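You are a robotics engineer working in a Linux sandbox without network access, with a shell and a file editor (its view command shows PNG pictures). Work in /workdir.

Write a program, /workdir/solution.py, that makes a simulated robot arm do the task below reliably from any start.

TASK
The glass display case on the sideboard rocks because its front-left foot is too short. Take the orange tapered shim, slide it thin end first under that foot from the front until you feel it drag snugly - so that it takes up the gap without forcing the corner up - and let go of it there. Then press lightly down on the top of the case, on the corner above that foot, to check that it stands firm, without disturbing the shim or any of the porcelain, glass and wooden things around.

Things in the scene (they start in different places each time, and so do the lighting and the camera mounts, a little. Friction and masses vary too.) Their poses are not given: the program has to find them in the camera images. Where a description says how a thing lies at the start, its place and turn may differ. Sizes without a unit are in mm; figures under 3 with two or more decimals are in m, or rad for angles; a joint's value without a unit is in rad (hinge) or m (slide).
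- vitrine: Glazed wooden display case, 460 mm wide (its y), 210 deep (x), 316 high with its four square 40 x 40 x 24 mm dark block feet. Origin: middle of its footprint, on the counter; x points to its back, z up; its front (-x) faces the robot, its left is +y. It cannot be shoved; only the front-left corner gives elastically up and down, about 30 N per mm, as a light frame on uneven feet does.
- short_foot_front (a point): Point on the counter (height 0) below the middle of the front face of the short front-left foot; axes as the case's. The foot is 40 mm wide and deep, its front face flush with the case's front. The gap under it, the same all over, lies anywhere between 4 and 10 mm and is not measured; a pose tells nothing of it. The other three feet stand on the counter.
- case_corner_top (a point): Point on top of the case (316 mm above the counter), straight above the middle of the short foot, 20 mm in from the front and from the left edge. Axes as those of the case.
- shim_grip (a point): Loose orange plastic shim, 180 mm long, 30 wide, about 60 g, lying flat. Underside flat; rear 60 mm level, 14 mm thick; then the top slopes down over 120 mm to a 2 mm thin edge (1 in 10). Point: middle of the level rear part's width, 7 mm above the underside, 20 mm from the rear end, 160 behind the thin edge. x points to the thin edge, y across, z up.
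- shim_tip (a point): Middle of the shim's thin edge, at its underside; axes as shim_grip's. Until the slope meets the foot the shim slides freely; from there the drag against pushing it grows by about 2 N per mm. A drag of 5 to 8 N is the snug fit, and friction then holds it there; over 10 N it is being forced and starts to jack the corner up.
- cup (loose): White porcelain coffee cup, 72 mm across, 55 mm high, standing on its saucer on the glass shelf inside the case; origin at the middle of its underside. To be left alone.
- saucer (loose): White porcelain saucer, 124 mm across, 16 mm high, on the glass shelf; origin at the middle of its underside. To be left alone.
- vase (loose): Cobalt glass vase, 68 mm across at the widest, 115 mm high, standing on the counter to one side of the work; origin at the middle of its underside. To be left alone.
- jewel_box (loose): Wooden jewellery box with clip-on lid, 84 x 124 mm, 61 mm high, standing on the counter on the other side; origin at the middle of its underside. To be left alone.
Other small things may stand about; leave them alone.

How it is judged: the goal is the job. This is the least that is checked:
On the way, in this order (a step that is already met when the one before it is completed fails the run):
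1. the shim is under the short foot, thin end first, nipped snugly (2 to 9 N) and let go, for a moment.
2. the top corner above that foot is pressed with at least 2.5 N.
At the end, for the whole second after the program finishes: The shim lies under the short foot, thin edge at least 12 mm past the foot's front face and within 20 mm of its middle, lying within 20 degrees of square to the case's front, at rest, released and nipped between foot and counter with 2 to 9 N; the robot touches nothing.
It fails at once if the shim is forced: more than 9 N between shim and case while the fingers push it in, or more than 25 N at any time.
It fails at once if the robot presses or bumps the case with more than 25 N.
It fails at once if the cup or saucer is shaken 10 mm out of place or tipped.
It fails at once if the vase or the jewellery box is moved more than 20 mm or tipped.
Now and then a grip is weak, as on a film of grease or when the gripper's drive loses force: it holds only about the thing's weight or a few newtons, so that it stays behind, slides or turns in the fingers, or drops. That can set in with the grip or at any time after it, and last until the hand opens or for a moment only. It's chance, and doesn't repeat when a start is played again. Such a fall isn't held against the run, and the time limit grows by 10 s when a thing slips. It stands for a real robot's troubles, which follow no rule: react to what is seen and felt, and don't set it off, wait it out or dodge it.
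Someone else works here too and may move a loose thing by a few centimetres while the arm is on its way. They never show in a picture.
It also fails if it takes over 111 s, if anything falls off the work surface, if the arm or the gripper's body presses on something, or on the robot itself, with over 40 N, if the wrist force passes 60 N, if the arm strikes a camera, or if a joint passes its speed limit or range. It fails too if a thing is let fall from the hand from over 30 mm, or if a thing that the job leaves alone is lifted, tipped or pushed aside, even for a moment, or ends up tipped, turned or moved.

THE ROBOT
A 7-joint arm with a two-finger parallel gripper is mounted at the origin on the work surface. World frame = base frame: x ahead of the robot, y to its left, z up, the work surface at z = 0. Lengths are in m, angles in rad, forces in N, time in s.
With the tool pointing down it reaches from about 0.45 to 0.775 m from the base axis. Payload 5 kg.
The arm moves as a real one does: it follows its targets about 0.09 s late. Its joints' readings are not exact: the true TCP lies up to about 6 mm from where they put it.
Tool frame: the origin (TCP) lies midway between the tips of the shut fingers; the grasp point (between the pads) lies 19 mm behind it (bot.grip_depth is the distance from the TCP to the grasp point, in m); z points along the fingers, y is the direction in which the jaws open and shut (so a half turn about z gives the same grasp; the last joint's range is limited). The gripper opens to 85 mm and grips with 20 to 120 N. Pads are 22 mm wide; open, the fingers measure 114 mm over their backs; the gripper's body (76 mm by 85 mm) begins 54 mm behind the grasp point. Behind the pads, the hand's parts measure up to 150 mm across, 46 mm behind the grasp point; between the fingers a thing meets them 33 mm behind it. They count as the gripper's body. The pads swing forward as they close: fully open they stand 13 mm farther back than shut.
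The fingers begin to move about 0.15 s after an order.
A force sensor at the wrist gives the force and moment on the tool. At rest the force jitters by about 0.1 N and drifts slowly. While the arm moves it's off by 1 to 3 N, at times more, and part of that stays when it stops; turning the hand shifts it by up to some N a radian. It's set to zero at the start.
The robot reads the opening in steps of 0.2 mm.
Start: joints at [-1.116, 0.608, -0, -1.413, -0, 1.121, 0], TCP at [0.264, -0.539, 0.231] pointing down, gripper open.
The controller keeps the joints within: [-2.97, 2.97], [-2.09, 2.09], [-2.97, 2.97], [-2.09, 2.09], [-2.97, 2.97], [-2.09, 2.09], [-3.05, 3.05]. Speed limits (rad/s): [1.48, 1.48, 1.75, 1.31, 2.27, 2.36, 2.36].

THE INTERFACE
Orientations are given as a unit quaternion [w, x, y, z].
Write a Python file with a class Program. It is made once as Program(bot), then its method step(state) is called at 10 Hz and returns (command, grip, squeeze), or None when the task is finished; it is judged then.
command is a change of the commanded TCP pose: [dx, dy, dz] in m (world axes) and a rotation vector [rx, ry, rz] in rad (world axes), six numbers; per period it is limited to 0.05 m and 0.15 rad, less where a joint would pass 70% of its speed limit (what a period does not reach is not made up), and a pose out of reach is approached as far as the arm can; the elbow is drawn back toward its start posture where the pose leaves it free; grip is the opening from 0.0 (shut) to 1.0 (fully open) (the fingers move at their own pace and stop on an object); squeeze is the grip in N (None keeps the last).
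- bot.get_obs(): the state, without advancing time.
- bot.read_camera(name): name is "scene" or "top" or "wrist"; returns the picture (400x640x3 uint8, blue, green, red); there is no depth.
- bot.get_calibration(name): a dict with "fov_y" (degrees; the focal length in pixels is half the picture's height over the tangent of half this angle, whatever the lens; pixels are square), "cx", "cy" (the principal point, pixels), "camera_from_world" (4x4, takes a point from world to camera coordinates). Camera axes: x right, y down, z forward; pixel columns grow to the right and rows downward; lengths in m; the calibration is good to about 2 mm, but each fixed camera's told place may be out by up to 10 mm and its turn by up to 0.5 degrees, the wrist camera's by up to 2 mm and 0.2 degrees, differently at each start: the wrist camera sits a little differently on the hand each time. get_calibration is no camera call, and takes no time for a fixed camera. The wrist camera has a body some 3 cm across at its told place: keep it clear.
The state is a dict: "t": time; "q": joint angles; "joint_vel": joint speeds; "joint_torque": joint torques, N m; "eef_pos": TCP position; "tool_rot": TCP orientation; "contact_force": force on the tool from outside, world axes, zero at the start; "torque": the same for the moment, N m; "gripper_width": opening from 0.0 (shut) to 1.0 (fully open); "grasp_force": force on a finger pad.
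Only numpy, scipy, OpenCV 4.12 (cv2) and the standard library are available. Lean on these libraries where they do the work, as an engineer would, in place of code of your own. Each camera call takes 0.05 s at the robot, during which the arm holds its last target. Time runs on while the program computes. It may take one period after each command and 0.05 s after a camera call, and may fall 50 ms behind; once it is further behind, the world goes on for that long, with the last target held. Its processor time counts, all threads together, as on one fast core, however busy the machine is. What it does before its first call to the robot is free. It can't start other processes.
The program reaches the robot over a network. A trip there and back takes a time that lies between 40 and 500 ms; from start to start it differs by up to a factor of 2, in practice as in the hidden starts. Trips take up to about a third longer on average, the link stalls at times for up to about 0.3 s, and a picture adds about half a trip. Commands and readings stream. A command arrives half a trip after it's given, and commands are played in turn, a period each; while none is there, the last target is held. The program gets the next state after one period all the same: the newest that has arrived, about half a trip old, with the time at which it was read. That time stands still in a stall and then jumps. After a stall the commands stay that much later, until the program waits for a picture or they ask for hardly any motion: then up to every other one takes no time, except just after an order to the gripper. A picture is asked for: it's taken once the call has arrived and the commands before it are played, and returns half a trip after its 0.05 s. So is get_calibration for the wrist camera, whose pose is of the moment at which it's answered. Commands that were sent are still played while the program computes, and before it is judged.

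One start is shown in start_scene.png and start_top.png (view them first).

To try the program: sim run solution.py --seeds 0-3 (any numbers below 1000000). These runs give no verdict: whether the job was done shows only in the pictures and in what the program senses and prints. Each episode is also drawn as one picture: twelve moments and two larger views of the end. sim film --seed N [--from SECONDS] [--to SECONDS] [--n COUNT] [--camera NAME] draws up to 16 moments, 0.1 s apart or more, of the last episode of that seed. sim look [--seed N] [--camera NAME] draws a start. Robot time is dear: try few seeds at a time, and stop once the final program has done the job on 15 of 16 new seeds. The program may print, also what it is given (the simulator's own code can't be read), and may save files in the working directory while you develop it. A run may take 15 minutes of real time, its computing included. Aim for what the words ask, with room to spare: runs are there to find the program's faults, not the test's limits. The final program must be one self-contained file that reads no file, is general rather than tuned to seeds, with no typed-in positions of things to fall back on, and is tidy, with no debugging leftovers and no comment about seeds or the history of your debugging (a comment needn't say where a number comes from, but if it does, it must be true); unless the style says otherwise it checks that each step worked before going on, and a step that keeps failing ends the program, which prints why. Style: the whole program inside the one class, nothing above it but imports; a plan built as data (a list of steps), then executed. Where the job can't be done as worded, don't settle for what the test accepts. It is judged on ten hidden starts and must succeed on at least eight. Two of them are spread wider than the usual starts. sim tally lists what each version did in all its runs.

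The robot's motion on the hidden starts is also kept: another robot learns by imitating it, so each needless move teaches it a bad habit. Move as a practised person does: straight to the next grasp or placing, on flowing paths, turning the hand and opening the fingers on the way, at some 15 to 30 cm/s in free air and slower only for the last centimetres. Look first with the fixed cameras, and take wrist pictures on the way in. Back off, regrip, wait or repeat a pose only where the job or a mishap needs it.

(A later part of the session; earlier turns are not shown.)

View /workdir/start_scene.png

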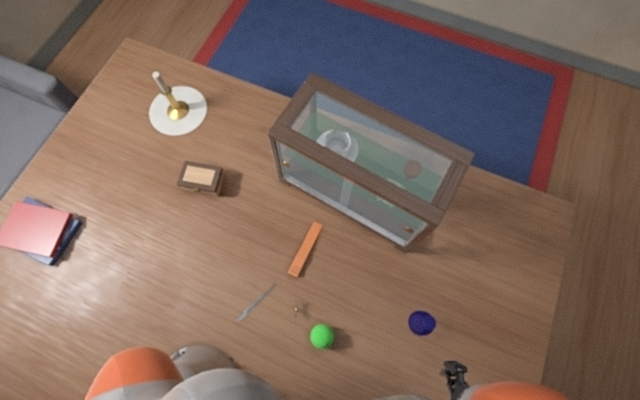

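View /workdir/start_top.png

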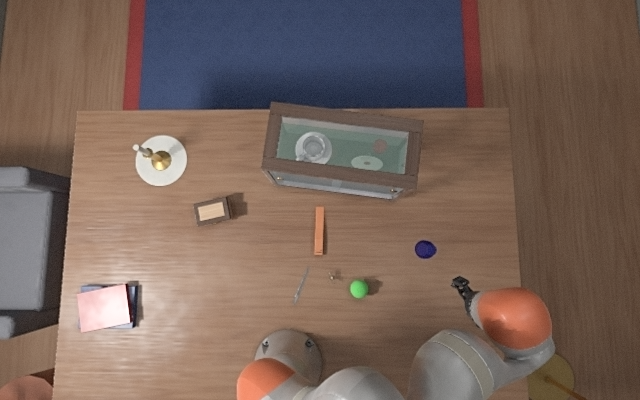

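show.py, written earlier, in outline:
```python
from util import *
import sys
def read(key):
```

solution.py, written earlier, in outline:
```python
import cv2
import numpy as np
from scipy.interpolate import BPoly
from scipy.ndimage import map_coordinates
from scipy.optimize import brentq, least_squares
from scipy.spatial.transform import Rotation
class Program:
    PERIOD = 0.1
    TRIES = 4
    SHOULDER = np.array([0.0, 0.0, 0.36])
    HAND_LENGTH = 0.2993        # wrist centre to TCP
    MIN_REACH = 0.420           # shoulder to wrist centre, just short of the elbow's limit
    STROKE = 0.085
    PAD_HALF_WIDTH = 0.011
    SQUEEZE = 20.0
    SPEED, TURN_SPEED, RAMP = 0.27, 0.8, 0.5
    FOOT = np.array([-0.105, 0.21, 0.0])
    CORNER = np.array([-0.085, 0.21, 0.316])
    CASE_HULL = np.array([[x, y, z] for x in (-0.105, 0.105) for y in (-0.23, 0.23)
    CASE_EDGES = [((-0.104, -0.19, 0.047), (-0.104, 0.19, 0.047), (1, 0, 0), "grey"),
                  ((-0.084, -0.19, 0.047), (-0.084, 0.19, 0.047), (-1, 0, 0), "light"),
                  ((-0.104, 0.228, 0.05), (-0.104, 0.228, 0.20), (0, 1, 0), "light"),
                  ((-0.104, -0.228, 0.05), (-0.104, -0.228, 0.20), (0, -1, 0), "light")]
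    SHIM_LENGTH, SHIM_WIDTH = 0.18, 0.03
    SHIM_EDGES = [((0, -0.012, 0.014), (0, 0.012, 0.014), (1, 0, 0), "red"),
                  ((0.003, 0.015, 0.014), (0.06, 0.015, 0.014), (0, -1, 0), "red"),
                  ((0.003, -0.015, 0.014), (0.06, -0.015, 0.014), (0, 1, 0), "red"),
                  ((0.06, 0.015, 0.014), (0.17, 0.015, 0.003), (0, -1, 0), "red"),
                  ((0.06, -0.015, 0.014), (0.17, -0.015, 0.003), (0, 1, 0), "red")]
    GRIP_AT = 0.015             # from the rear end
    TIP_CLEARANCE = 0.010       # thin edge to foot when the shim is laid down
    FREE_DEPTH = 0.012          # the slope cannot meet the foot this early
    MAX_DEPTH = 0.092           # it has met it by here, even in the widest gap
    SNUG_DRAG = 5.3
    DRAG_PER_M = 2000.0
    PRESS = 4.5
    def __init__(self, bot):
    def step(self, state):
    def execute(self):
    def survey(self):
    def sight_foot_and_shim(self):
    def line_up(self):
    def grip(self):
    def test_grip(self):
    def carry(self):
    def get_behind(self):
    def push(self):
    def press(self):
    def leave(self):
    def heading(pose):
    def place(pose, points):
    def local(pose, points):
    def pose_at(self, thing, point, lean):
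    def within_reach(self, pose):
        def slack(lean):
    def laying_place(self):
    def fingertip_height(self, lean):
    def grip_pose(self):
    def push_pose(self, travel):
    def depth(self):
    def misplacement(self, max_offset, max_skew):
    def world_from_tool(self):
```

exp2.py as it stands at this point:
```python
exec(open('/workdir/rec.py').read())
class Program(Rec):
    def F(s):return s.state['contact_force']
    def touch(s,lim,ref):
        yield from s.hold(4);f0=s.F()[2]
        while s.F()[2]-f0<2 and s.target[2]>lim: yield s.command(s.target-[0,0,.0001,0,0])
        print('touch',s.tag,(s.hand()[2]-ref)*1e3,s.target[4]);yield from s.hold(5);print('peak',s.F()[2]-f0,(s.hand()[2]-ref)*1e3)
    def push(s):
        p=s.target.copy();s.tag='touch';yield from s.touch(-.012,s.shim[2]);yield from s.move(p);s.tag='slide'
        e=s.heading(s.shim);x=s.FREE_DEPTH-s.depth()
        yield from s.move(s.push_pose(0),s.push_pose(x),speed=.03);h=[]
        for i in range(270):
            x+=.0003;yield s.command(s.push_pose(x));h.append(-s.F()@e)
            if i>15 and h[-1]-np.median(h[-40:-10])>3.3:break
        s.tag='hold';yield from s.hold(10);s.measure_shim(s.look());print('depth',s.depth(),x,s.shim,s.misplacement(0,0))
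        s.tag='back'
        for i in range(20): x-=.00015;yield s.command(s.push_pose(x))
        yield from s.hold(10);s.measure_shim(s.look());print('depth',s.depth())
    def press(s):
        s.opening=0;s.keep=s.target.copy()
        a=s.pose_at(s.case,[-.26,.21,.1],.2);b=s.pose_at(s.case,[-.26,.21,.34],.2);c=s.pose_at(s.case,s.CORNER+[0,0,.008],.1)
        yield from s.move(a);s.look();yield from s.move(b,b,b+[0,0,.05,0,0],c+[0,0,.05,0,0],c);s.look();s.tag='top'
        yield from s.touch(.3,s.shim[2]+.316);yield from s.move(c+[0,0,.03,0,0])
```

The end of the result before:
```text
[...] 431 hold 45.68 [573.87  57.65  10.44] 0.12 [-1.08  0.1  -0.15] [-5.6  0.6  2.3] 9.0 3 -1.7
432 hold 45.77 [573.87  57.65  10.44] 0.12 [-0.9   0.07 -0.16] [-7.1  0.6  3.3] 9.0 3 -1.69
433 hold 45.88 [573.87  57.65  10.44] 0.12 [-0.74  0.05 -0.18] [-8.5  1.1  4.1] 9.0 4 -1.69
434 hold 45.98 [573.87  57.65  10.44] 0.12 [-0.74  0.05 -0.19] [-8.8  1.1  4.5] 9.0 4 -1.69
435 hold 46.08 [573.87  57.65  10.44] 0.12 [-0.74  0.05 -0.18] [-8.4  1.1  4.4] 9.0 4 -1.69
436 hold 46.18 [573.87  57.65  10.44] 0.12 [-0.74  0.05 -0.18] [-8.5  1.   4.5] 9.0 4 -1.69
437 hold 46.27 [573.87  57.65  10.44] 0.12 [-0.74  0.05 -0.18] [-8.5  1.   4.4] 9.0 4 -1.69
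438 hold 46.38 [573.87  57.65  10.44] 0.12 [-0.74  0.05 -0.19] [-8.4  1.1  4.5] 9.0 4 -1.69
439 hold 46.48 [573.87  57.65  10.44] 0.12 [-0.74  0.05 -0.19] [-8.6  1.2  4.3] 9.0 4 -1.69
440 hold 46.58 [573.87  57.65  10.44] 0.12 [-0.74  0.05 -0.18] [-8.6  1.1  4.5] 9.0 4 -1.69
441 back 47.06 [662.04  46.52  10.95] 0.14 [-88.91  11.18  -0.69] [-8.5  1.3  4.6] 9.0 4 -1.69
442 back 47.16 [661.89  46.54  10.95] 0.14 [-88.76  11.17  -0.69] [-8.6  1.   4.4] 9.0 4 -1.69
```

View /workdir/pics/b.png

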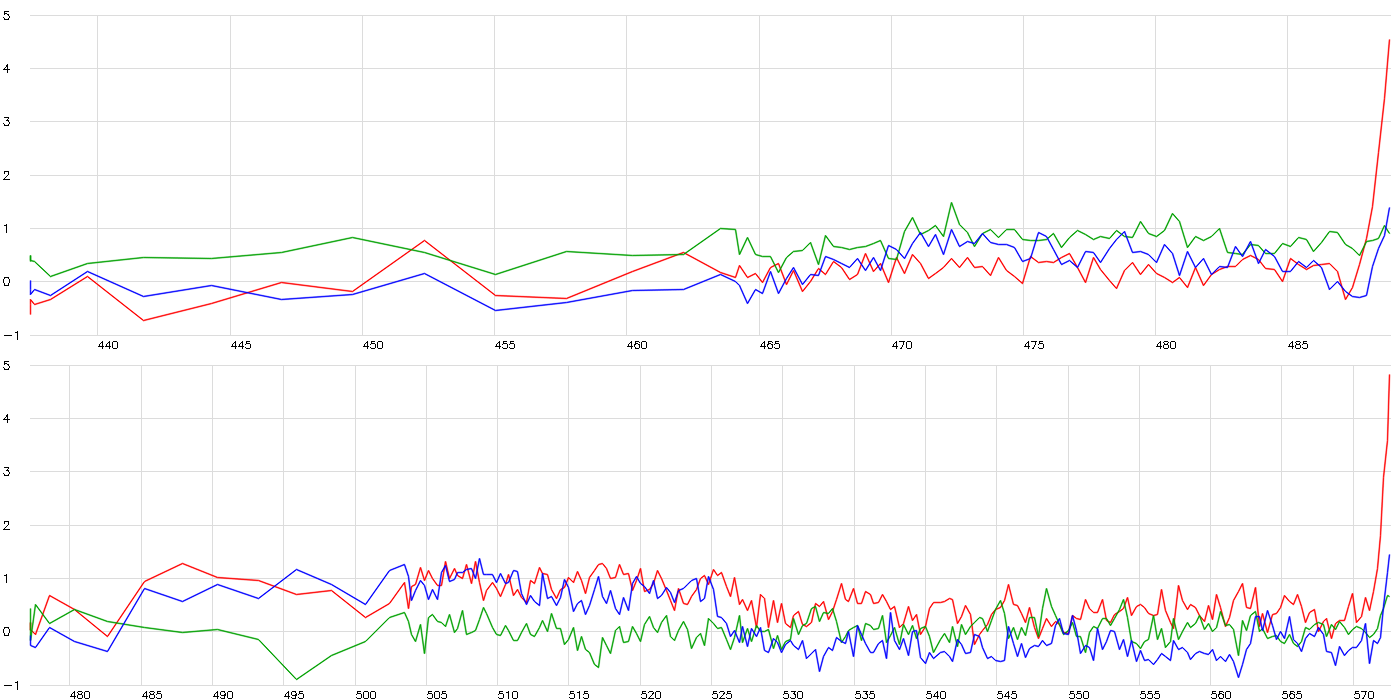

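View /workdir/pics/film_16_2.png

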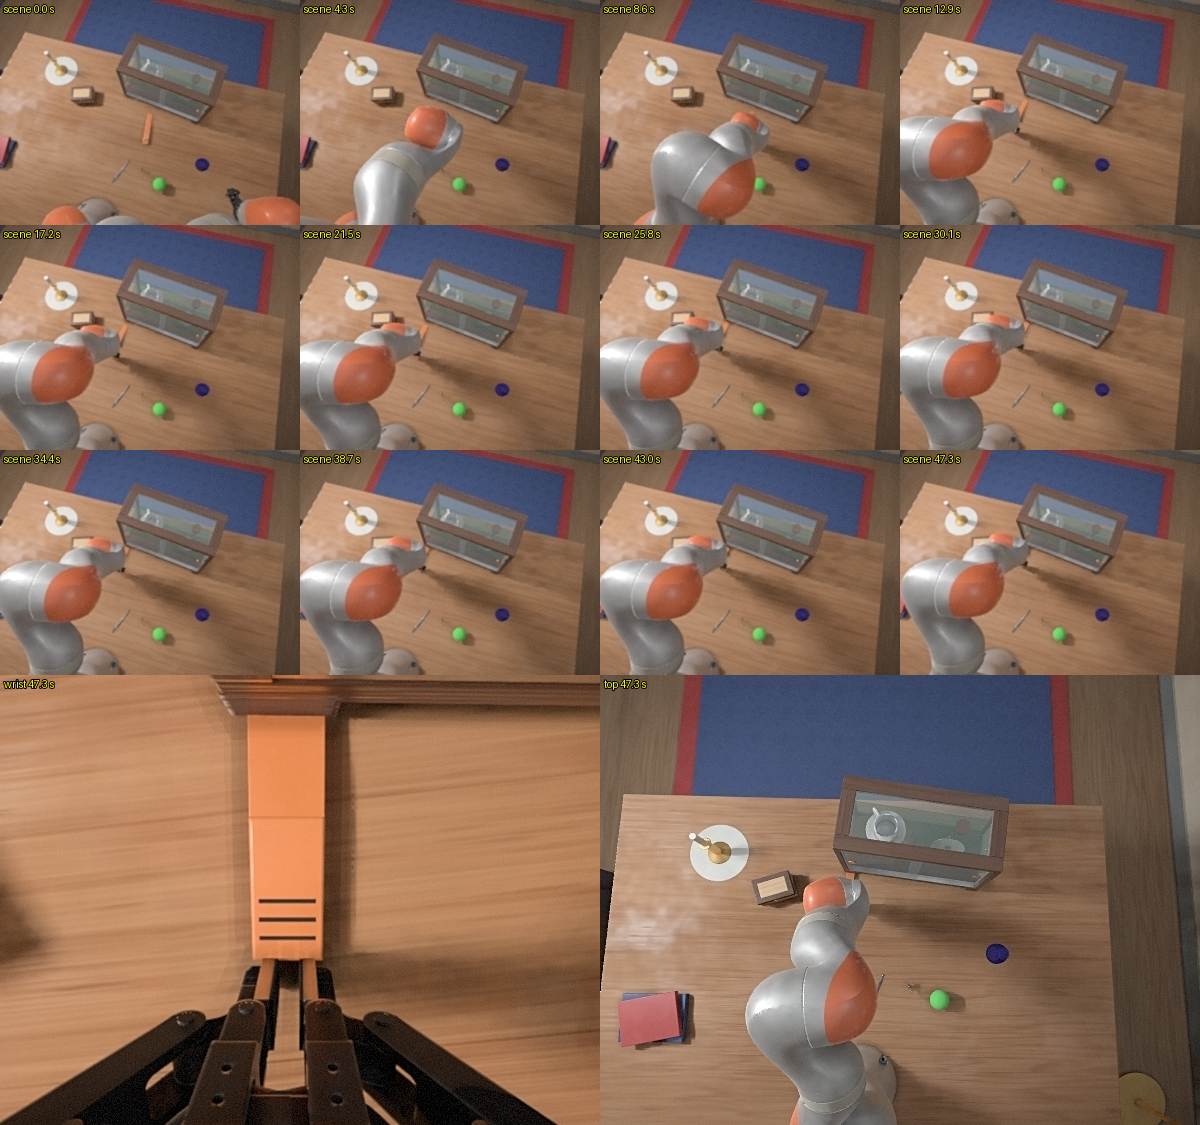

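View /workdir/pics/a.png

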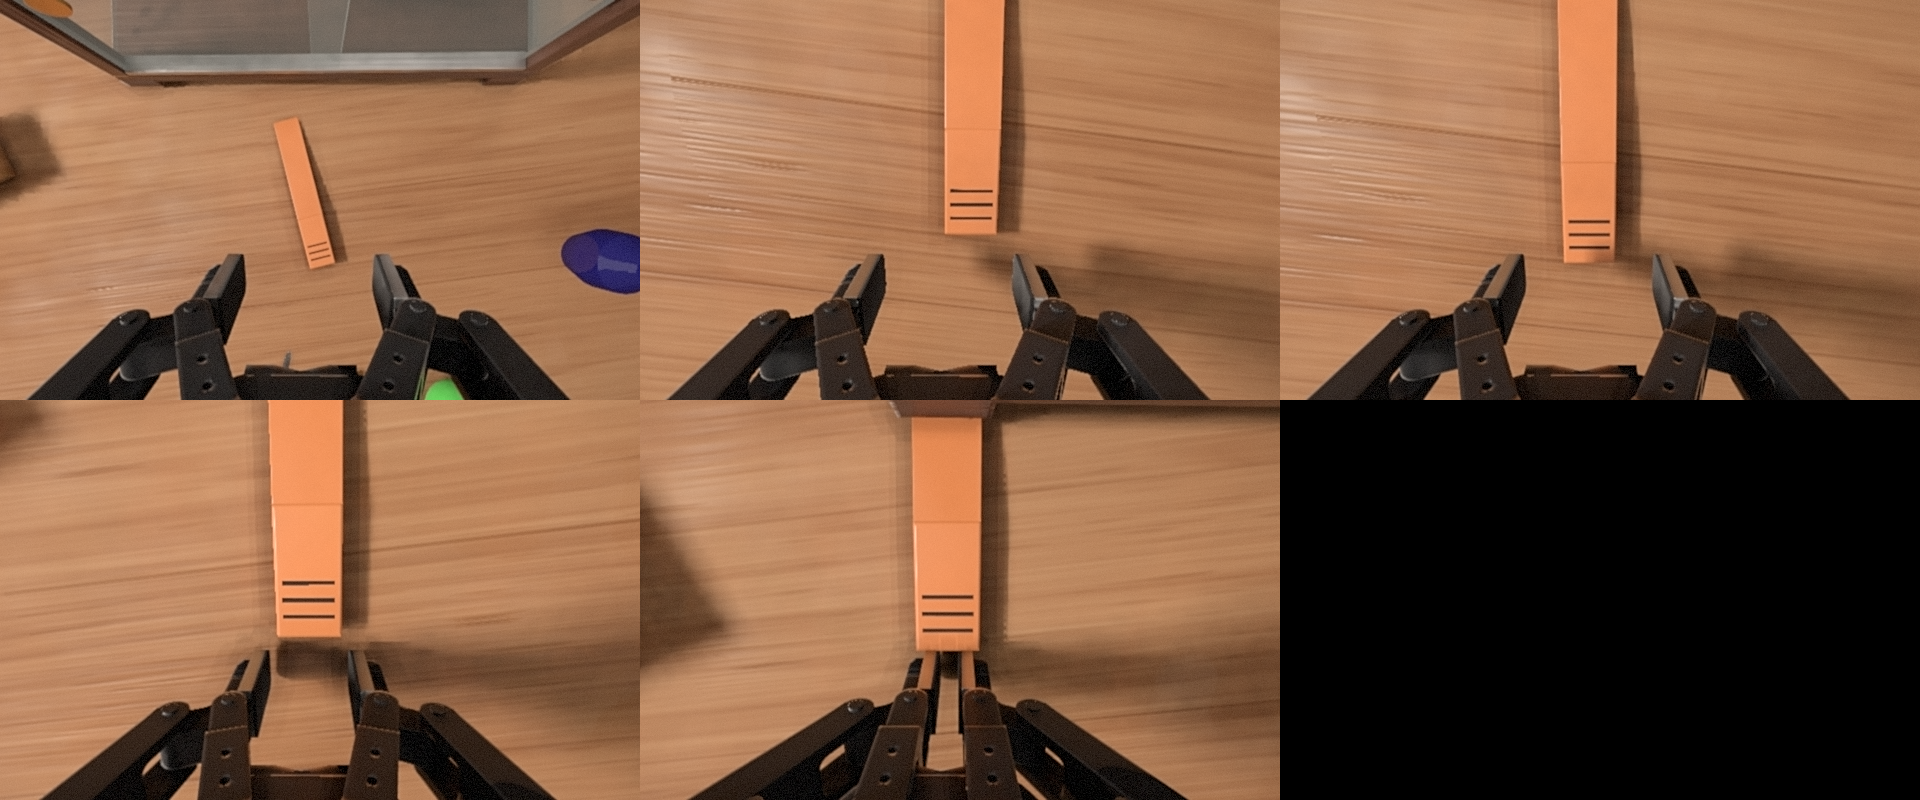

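```bash
cd /workdir; python3 - <<'E'
s=open('exp2.py').read()
a=s.index("    def push");b=s.index("    def press")
s=s[:a]+'''    def push(s):
        s.tag='slide';e=s.heading(s.shim);x=s.FREE_DEPTH-s.depth()
        yield from s.move(s.push_pose(0),s.push_pose(x),speed=.03);h=[]
        for i in range(400):
            x+=.0002;yield s.command(s.push_pose(x));h.append(s.F())
            if i>15 and -(h[-1]-np.median(h[-30:-6],0))@e>.9:break
        b=np.median(h[-30:-6],0);s.tag='fine';print('base',b);d=np.r_[e,0,0];up=np.array([0,0,1,0,0])
        for i in range(60):
            f=s.F()-b
            goal=0 if (i<12 or i>=24) else 2
            yield s.command(s.target+d*.00004+up*.00002*np.clip(f[2]-goal,-2,2))
            if -f@e>6.5:break
        s.tag='hold';yield from s.hold(6);s.measure_shim(s.look());print('depth',s.depth(),x,s.shim,s.misplacement(0,0))
        s.tag='back'
        for i in range(15): yield s.command(s.target-d*.0001)
        yield from s.hold(5);s.measure_shim(s.look());print('depth',s.depth())
        yield from s.hold(30);s.measure_shim(s.look());print('depth',s.depth())
'''+s[b:]
s=s.replace("yield from s.move(a);","yield from s.move(s.target-np.r_[s.heading(s.case)*.03,0,0],a);")
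open('exp2.py','w').write(s)
E
sim run exp2.py --seeds 1; sim run exp2.py --seeds 4
```

```text
seed 1: ran (51.53 s, 0.24 s of it while the program computed)
  peaks (forces smoothed over 0.04 s; joint_speed as a share of its limit): {'wrist_N': 8.53, 'joint_speed': 0.7}
  printed:
    key 87865
    survey 0.1-0.1 case [ 0.72   -0.08    0.     -0.1047] shim [ 0.45   -0.0376  0.     -0.1396] 
    sight 0.1-4.2 case [ 0.7209 -0.0876  0.0046 -0.1205] shim [ 0.4467 -0.0478  0.0046 -0.1205] 
    line up 4.2-5.8 case [ 0.7209 -0.0876  0.0046 -0.1205] shim [ 0.4524 -0.0509  0.0031 -0.1124] 
    grip 5.8-7.5 case [ 0.7209 -0.0876  0.0046 -0.1205] shim [ 0.4524 -0.0509  0.0031 -0.1124] 
    test grip 7.5-7.5 case [ 0.7209 -0.0876  0.0046 -0.1205] shim [ 0.4524 -0.0509  0.0031 -0.1124] 
    carry 7.5-9.3 case [ 0.7209 -0.0876  0.0046 -0.1205] shim [ 0.4533  0.1564  0.0031 -0.1205] 
    get behind 9.3-11.1 case [ 0.7209 -0.0876  0.0046 -0.1205] shim [ 0.4533  0.1569  0.004  -0.1236] 
    base [-0.24921011  0.80617975  0.54646304]
    depth 0.035590181504364604 0.04661214258843928 [ 0.49859167  0.15145126  0.00420445 -0.12133743] the shim is 0 mm off the foot's middle and 0 degrees off square
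    depth 0.035396963658376385
    depth 0.03543550098511239
    push 11.1-36.3 case [ 0.7209 -0.0876  0.0046 -0.1205] shim [ 0.4984  0.1515  0.0041 -0.1211] 
    touch top 0.39953026598771313 0.1
    peak 5.82712108514768 0.28241331305717265
    press 36.3-49.9 case [ 0.7209 -0.0876  0.0046 -0.1205] shim [ 0.4984  0.1515  0.0041 -0.1211] 
    leave 49.9-50.0 case [ 0.7209 -0.0876  0.0046 -0.1205] shim [ 0.4984  0.1515  0.0041 -0.1211] 
    Done.
seed 1 drawn, picture: /workdir/pics/film_17_1.png
1 run
seed 4: ran (43.33 s, 0.35 s of it while the program computed)
  peaks (forces smoothed over 0.04 s; joint_speed as a share of its limit): {'wrist_N': 7.77, 'joint_speed': 0.66}
  printed:
    key 01935
    survey 0.1-0.1 case [ 0.705  -0.185   0.      0.1396] shim [ 0.4187 -0.1132  0.     -0.4189] 
    sight 0.1-4.3 case [ 0.7092 -0.1899 -0.0011  0.1413] shim [ 0.4238 -0.1186 -0.0011 -0.4172] 
    line up 4.3-6.3 case [ 0.7092 -0.1899 -0.0011  0.1413] shim [ 0.4243 -0.1179  0.0008 -0.4222] 
    grip 6.3-8.2 case [ 0.7092 -0.1899 -0.0011  0.1413] shim [ 0.4243 -0.1179  0.0008 -0.4222] 
    test grip 8.2-8.2 case [ 0.7092 -0.1899 -0.0011  0.1413] shim [ 0.4243 -0.1179  0.0008 -0.4222] 
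    carry 8.2-9.7 case [ 0.7092 -0.1899 -0.0011  0.1413] shim [ 0.3876 -0.0235  0.0008  0.1413] 
    get behind 9.7-11.5 case [ 0.7092 -0.1899 -0.0011  0.1413] shim [ 0.3877 -0.0239  0.0016  0.1458] 
    base [ 0.43225139 -0.10236618 -0.19958932]
    depth 0.02839968921743495 0.03812382012185557 [ 0.42566699 -0.01853526  0.00161081  0.14716446] the shim is 0 mm off the foot's middle and 0 degrees off square
    depth 0.028135083297293764
    depth 0.02807957337069937
    push 11.5-32.8 case [ 0.7092 -0.1899 -0.0011  0.1413] shim [ 0.4254 -0.0186  0.0016  0.1475] 
    touch top 2.2872483123999032 0.1
    peak 7.592961736944912 2.150173558233992
    press 32.8-41.7 case [ 0.7092 -0.1899 -0.0011  0.1413] shim [ 0.4254 -0.0186  0.0016  0.1475] 
    leave 41.7-41.8 case [ 0.7092 -0.1899 -0.0011  0.1413] shim [ 0.4254 -0.0186  0.0016  0.1475] 
    Done.
seed 4 drawn, picture: /workdir/pics/film_18_4.png
1 run
```

```bash
cd /workdir; python3 -c "
from show import *
for k,a in (('87865',-.1236),('01935',.1458)):
    log,pics=read(k);e=np.array([np.cos(a),np.sin(a),0]);i0=[i for i,l in enumerate(log) if l[0]=='fine'][0]
    b=np.median([l[2]['contact_force'] for l in log[i0-30:i0-6]],0);p0=log[i0][2]['eef_pos'];R=[]
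    for tag,p,s in log[i0-6:i0+95]:
        if tag not in('slide','fine','hold','back'):break
        r=[(p[:3]-p0)@e*1e3,(s['eef_pos']-p0)@e*1e3,(p[2]-p0[2])*1e3,(s['eef_pos'][2]-p0[2])*1e3,-(s['contact_force']-b)@e,(s['contact_force']-b)[2]]
        if k=='87865':print(tag,np.round(r,2))
        if tag=='fine':R.append(r)
    R=np.array(R);print(np.linalg.lstsq(np.c_[R[:,1],R[:,5],0*R[:,0]+1],R[:,4],rcond=None)[0],R[-1])
    for tag,p,s in [l for l in log if l[0]=='top'][-26:-6]:print(tag,(p[2]*1e3).round(2),(s['eef_pos'][2]*1e3).round(2),s['contact_force'].round(1))
"; python3 show.py 01935
```

View /workdir/pics/a.png

```text
slide [-0.44 -1.08  0.04  0.02 -0.1  -0.67]
slide [-0.24 -0.87  0.04  0.02 -0.31 -1.  ]
slide [-0.04 -0.69  0.04  0.02 -0.03 -0.84]
slide [ 0.16 -0.51  0.05  0.02  0.16 -0.79]
slide [ 0.36 -0.32  0.05  0.01  0.4  -0.88]
slide [ 0.56 -0.16  0.05  0.01  0.99 -0.81]
fine [ 0.6   0.    0.04  0.    1.05 -0.33]
fine [ 0.64  0.15  0.03 -0.01  1.81 -0.36]
fine [ 0.68  0.27  0.02 -0.02  2.07 -0.02]
fine [ 0.72  0.3   0.02 -0.03  2.09  0.63]
fine [ 0.76  0.33  0.04 -0.04  2.94  1.15]
fine [ 0.8   0.36  0.06 -0.04  2.8   1.13]
fine [ 0.84  0.38  0.08 -0.04  2.96  1.01]
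fine [ 0.88  0.42  0.1  -0.03  2.85  1.02]
fine [ 0.92  0.45  0.12 -0.02  2.78  0.47]
fine [ 0.96  0.49  0.13 -0.01  2.37  0.11]
fine [ 1.    0.52  0.13  0.01  2.78 -0.52]
fine [ 1.04  0.56  0.12  0.02  2.51 -0.64]
fine [ 1.08  0.59  0.08  0.02  2.83 -0.74]
fine [ 1.12  0.62  0.04  0.02  2.59 -0.67]
fine [ 1.16  0.65  0.    0.    3.2  -0.27]
fine [ 1.2   0.67 -0.04 -0.02  3.71  0.67]
fine [ 1.24  0.7  -0.06 -0.05  4.12  1.96]
fine [ 1.28  0.73 -0.07 -0.08  4.47  3.05]
fine [ 1.32  0.74 -0.04 -0.11  4.88  3.4 ]
fine [ 1.36  0.75 -0.02 -0.13  5.29  4.19]
fine [ 1.4   0.76  0.02 -0.14  5.69  4.11]
fine [ 1.44  0.81  0.06 -0.12  5.22  3.18]
fine [ 1.48  0.85  0.09 -0.1   4.91  2.33]
fine [ 1.52  0.89  0.09 -0.08  4.72  1.17]
fine [ 1.56  0.93  0.12 -0.06  4.3   0.38]
fine [ 1.6   0.97  0.13 -0.04  4.66  0.12]
fine [ 1.64  1.    0.13 -0.04  4.27 -0.02]
fine [ 1.68  1.04  0.13 -0.03  4.44 -0.67]
fine [ 1.72  1.06  0.11 -0.03  4.64 -0.17]
fine [ 1.76  1.09  0.11 -0.03  4.56 -0.09]
fine [ 1.8   1.12  0.11 -0.03  4.84 -0.28]
fine [ 1.84  1.13  0.1  -0.04  5.22  0.19]
fine [ 1.88  1.16  0.11 -0.04  4.96  0.47]
fine [ 1.92  1.19  0.12 -0.05  5.24  0.54]
fine [ 1.96  1.22  0.13 -0.05  5.84  0.81]
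fine [ 2.    1.25  0.14 -0.05  5.46  0.71]
fine [ 2.04  1.28  0.16 -0.04  5.5   0.59]
fine [ 2.08  1.31  0.17 -0.04  5.64  0.47]
fine [ 2.12  1.35  0.18 -0.03  5.55  0.05]
fine [ 2.16  1.38  0.18 -0.02  5.53 -0.28]
fine [ 2.2   1.42  0.17 -0.01  5.52 -0.46]
fine [ 2.24  1.44  0.16 -0.01  5.63 -0.6 ]
fine [ 2.28  1.47  0.15 -0.01  6.   -0.44]
fine [ 2.32  1.49  0.14 -0.02  6.17 -0.52]
fine [ 2.36  1.5   0.13 -0.03  6.65  0.54]
fine [ 2.4   1.52  0.14 -0.04  6.94  1.  ]
hold [ 2.4   1.57  0.14 -0.04  6.87  0.87]
hold [ 2.4   1.58  0.14 -0.05  7.18  1.42]
hold [ 2.4   1.59  0.14 -0.05  7.32  1.44]
hold [ 2.4   1.59  0.14 -0.05  7.61  1.55]
hold [ 2.4   1.6   0.14 -0.05  7.47  1.45]
hold [ 2.4   1.61  0.14 -0.05  7.17  1.51]
back [ 2.3   1.64  0.14 -0.04  7.05  1.12]
back [ 2.2   1.64  0.14 -0.04  7.07  1.11]
back [ 2.1   1.62  0.14 -0.04  6.39  0.72]
back [ 2.    1.58  0.14 -0.03  5.91 -0.11]
back [ 1.9   1.56  0.14 -0.02  5.11 -0.49]
back [ 1.8   1.54  0.14 -0.01  4.26 -1.25]
back [ 1.7   1.51  0.14  0.    3.37 -1.24]
back [ 1.6   1.48  0.14  0.02  2.66 -1.45]
back [ 1.5   1.45  0.14  0.04  1.7  -1.71]
back [ 1.4   1.42  0.14  0.05  1.   -1.82]
back [ 1.3   1.39  0.14  0.07  0.6  -1.71]
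back [ 1.2   1.36  0.14  0.09  0.46 -1.09]
back [ 1.1   1.32  0.14  0.12 -0.2  -0.65]
back [ 1.    1.27  0.14  0.14 -0.52 -0.8 ]
back [ 0.9   1.18  0.14  0.15 -0.67 -0.45]
back [ 0.9   1.09  0.14  0.15 -0.58 -0.59]
back [ 0.9   0.98  0.14  0.14 -0.58 -0.51]
back [ 0.9   0.91  0.14  0.15 -0.54 -0.68]
back [ 0.9   0.9   0.14  0.15 -0.35 -0.63]
back [ 0.9   0.9   0.14  0.15 -0.53 -0.35]
back [ 0.9   0.9   0.14  0.15 -0.5  -0.37]
back [ 0.9   0.9   0.14  0.15 -0.28 -0.59]
back [ 0.9   0.9   0.14  0.15 -0.4  -0.54]
back [ 0.9   0.9   0.14  0.15 -0.54 -0.49]
back [ 0.9   0.9   0.14  0.15 -0.38 -0.58]
back [ 0.9   0.9   0.14  0.15 -0.5  -0.51]
back [ 0.9   0.9   0.14  0.15 -0.46 -0.54]
back [ 0.9   0.9   0.14  0.15 -0.72 -0.55]
back [ 0.9   0.9   0.14  0.15 -0.52 -0.56]
back [ 0.9   0.9   0.14  0.15 -0.33 -0.47]
back [ 0.9   0.9   0.14  0.15 -0.21 -0.75]
back [ 0.9   0.9   0.14  0.15 -0.26 -0.86]
back [ 0.9   0.9   0.14  0.15 -0.33 -0.66]
back [ 0.9   0.9   0.14  0.15 -0.53 -0.58]
back [ 0.9   0.9   0.14  0.15 -0.3  -0.59]
back [ 0.9   0.9   0.14  0.15 -0.4  -0.41]
back [ 0.9   0.9   0.14  0.15 -0.27 -0.31]
back [ 0.9   0.9   0.14  0.15 -0.47 -0.63]
back [ 0.9   0.9   0.14  0.15 -0.49 -0.71]
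back [ 0.9   0.9   0.14  0.15 -0.25 -0.37]
back [ 0.9   0.9   0.14  0.15 -0.66 -0.51]
back [ 0.9   0.9   0.14  0.15 -0.26 -0.5 ]
back [ 0.9   0.9   0.14  0.15 -0.33 -0.61]
[3.397  0.4162 1.0749] [ 2.3991  1.5186  0.1442 -0.0397  6.9412  0.9989]
top 321.85 321.75 [0.2 0.3 0.3]
top 321.75 321.66 [0.3 0.3 0.3]
top 321.65 321.55 [0.4 0.3 0.3]
top 321.55 321.46 [0.4 0.2 0.3]
top 321.45 321.35 [0.7 0.2 0.4]
top 321.35 321.25 [0.3 0.4 0.3]
top 321.25 321.16 [0.6 0.5 0.3]
top 321.15 321.05 [0.3 0.5 0.5]
top 321.05 320.95 [0.8 0.4 0.5]
top 320.95 320.85 [0.6 0.5 0.4]
top 320.85 320.75 [0.5 0.6 0.6]
top 320.75 320.66 [0.7 0.8 0.9]
top 320.65 320.59 [0.2 0.5 1.5]
top 320.55 320.54 [-0.1  0.4  2.7]
top 320.55 320.5 [-0.4  0.4  4. ]
top 320.55 320.45 [-0.6  0.2  5.3]
top 320.55 320.42 [-1.   0.2  5.9]
top 320.55 320.42 [-1.   0.4  5.9]
top 320.55 320.42 [-0.9  0.2  6.2]
top 320.96 320.42 [-1.   0.3  6.1]
[3.4293 0.3195 1.0236] [ 2.5369  1.5769  0.1474 -0.0341  7.4084  1.5563]
top 320.75 321.08 [ 0.8 -0.2 -0.1]
top 320.65 320.97 [ 0.8 -0.1  0. ]
top 320.55 320.87 [ 0.7 -0.1 -0. ]
top 320.45 320.78 [ 0.4  0.  -0.2]
top 320.35 320.67 [ 0.7  0.2 -0. ]
top 320.25 320.57 [ 0.7 -0.1 -0.1]
top 320.15 320.48 [ 0.7  0.1 -0.3]
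top 320.05 320.37 [0.7 0.2 0.1]
top 319.95 320.26 [ 0.6  0.3 -0.2]
top 319.85 320.18 [ 0.5  0.3 -0.1]
top 319.75 320.06 [ 0.8  0.3 -0.3]
top 319.65 320.04 [ 0.5 -0.1 -0.1]
top 319.55 319.92 [0.1 0.  1.7]
top 319.45 319.88 [-0.1 -0.3  2.7]
top 319.45 319.85 [-0.5 -0.2  3.8]
top 319.45 319.8 [-0.6 -0.3  5.3]
top 319.45 319.75 [-1.  -0.3  7.1]
top 319.45 319.74 [-1.3 -0.5  7.4]
top 319.45 319.74 [-1.1 -0.3  7.4]
top 319.82 319.74 [-1.1 -0.1  7.2]
```

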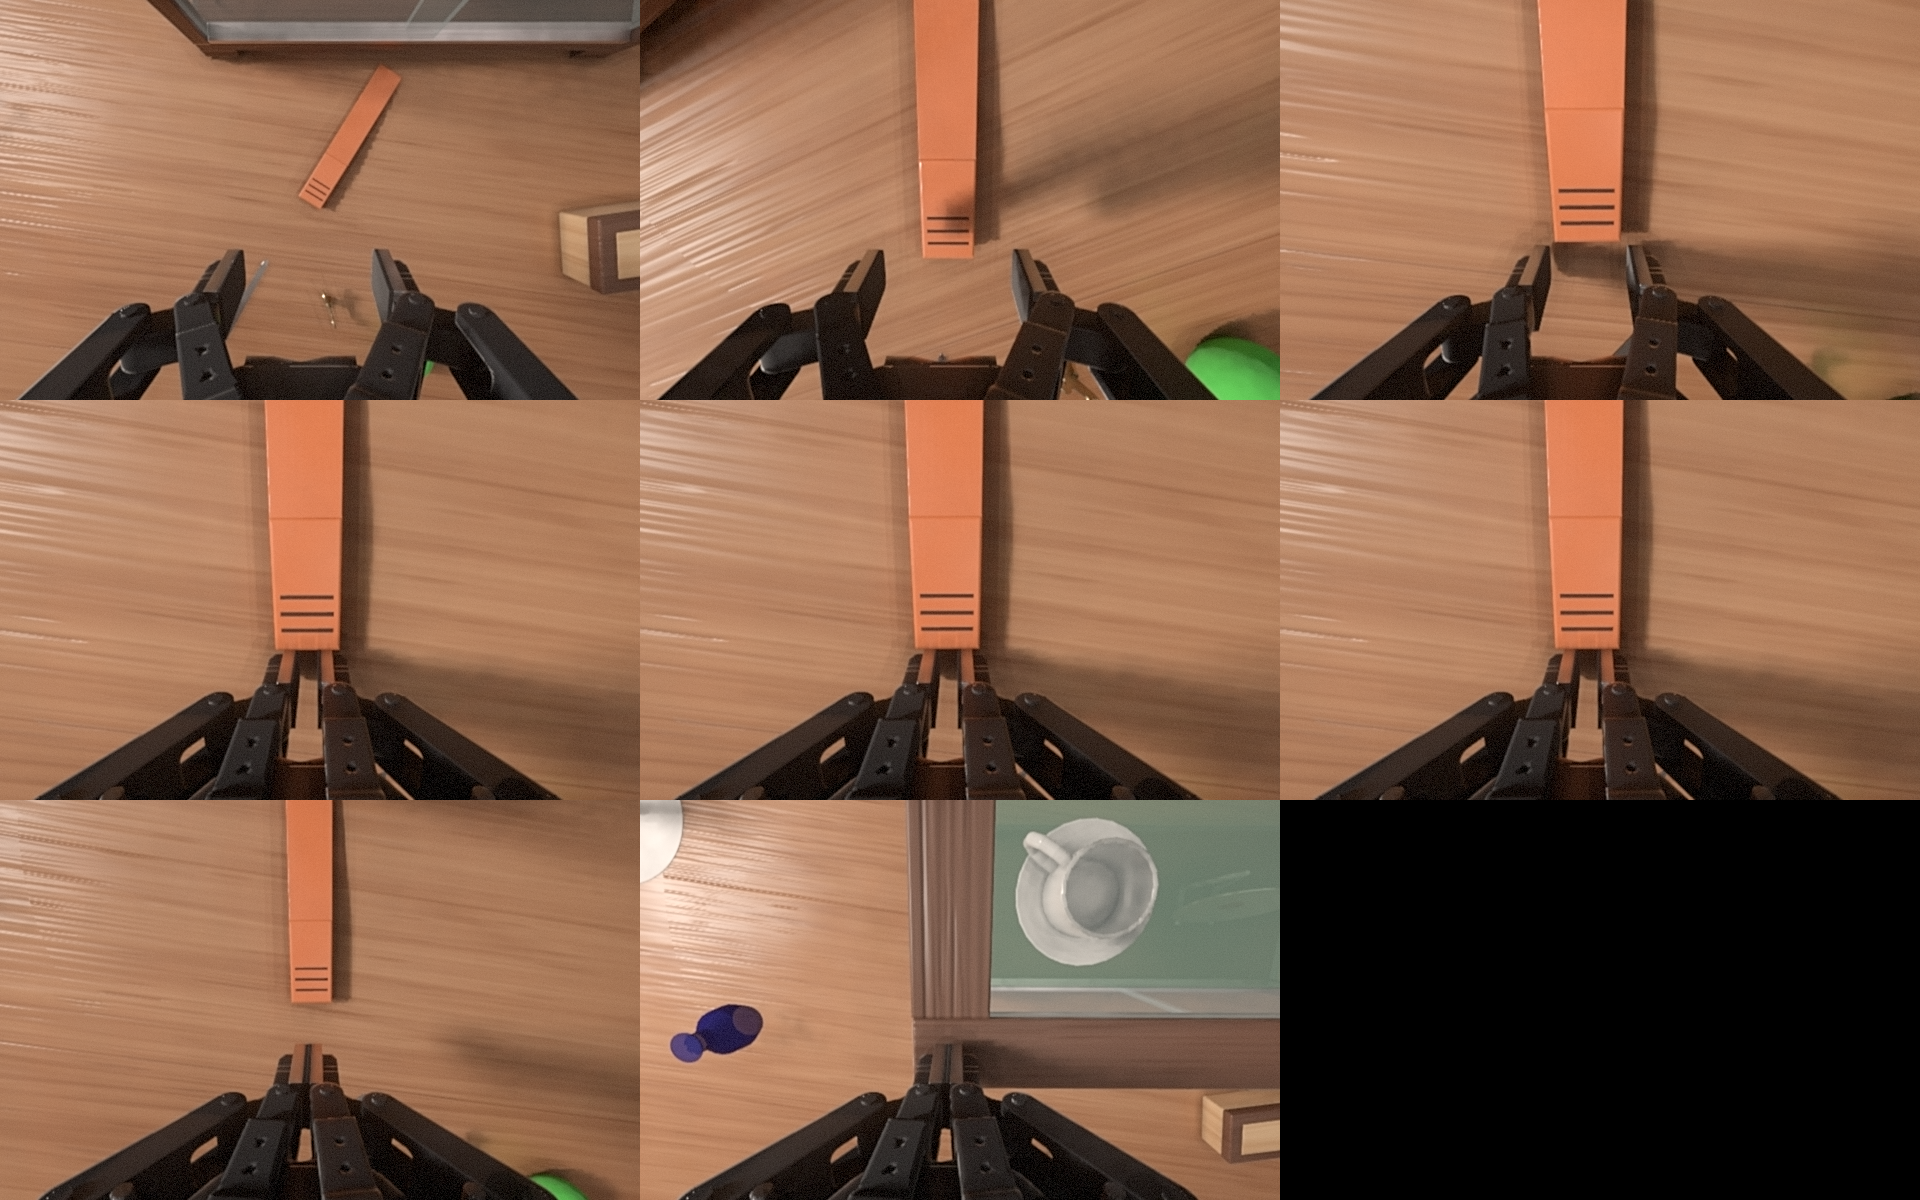

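```bash
cd /workdir; python3 - <<'E'
from show import *
from solution import Program
from scipy.ndimage import map_coordinates
P=Program.__new__(Program)
for k in ('87865','01935','29936'):
    log,pics=read(k)
    v=np.array([abs(l[2]['joint_vel']) for l in log])/[1.48,1.48,1.75,1.31,2.27,2.36,2.36];print(v.max(0).round(2),[log[i][0] for i in v.argmax(0)])
    for im,c,tag,case,shim in pics:
        if tag in('line up','get behind'):
            P.case,P.shim=case,shim;P.measure_shim((im,c))
            x=np.arange(.003,.03,.0001);r=map_coordinates(im[...,2].astype(float),P.project(c,P.place(P.shim,np.c_[x,0*x,0*x+.014])).T[::-1])
            w=np.maximum(np.median(r)*.9-r,0);print(tag,[round(1e3*(w*x)[abs(x-g)<.004].sum()/w[abs(x-g)<.004].sum(),2) for g in (.008,.016,.024)],r.min()/np.median(r))
E
```

```text
[0.3  0.47 0.12 0.7  0.08 0.29 0.14] ['carry', 'press', 'sight', 'press', 'line up', 'press', 'carry']
line up [np.float64(9.81), np.float64(17.77), np.float64(25.83)] 0.40970470165734807
get behind [np.float64(9.8), np.float64(17.87), np.float64(25.93)] 0.394227878505593
[0.27 0.48 0.17 0.66 0.13 0.24 0.37] ['line up', 'press', 'line up', 'press', 'line up', 'press', 'line up']
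line up [np.float64(10.17), np.float64(18.11), np.float64(26.17)] 0.4476376868908416
get behind [np.float64(9.95), np.float64(17.95), np.float64(26.06)] 0.39508359209856514
[0.29 0.33 0.1  0.37 0.1  0.13 0.19] ['carry', 'line up', 'sight', 'sight', 'line up', 'sight', 'carry']
line up [np.float64(9.79), np.float64(17.87), np.float64(25.78)] 0.3036835543806649
line up [np.float64(9.58), np.float64(17.6), np.float64(25.58)] 0.35161465993005186
get behind [np.float64(10.02), np.float64(17.97), np.float64(25.95)] 0.28177111805293814
```

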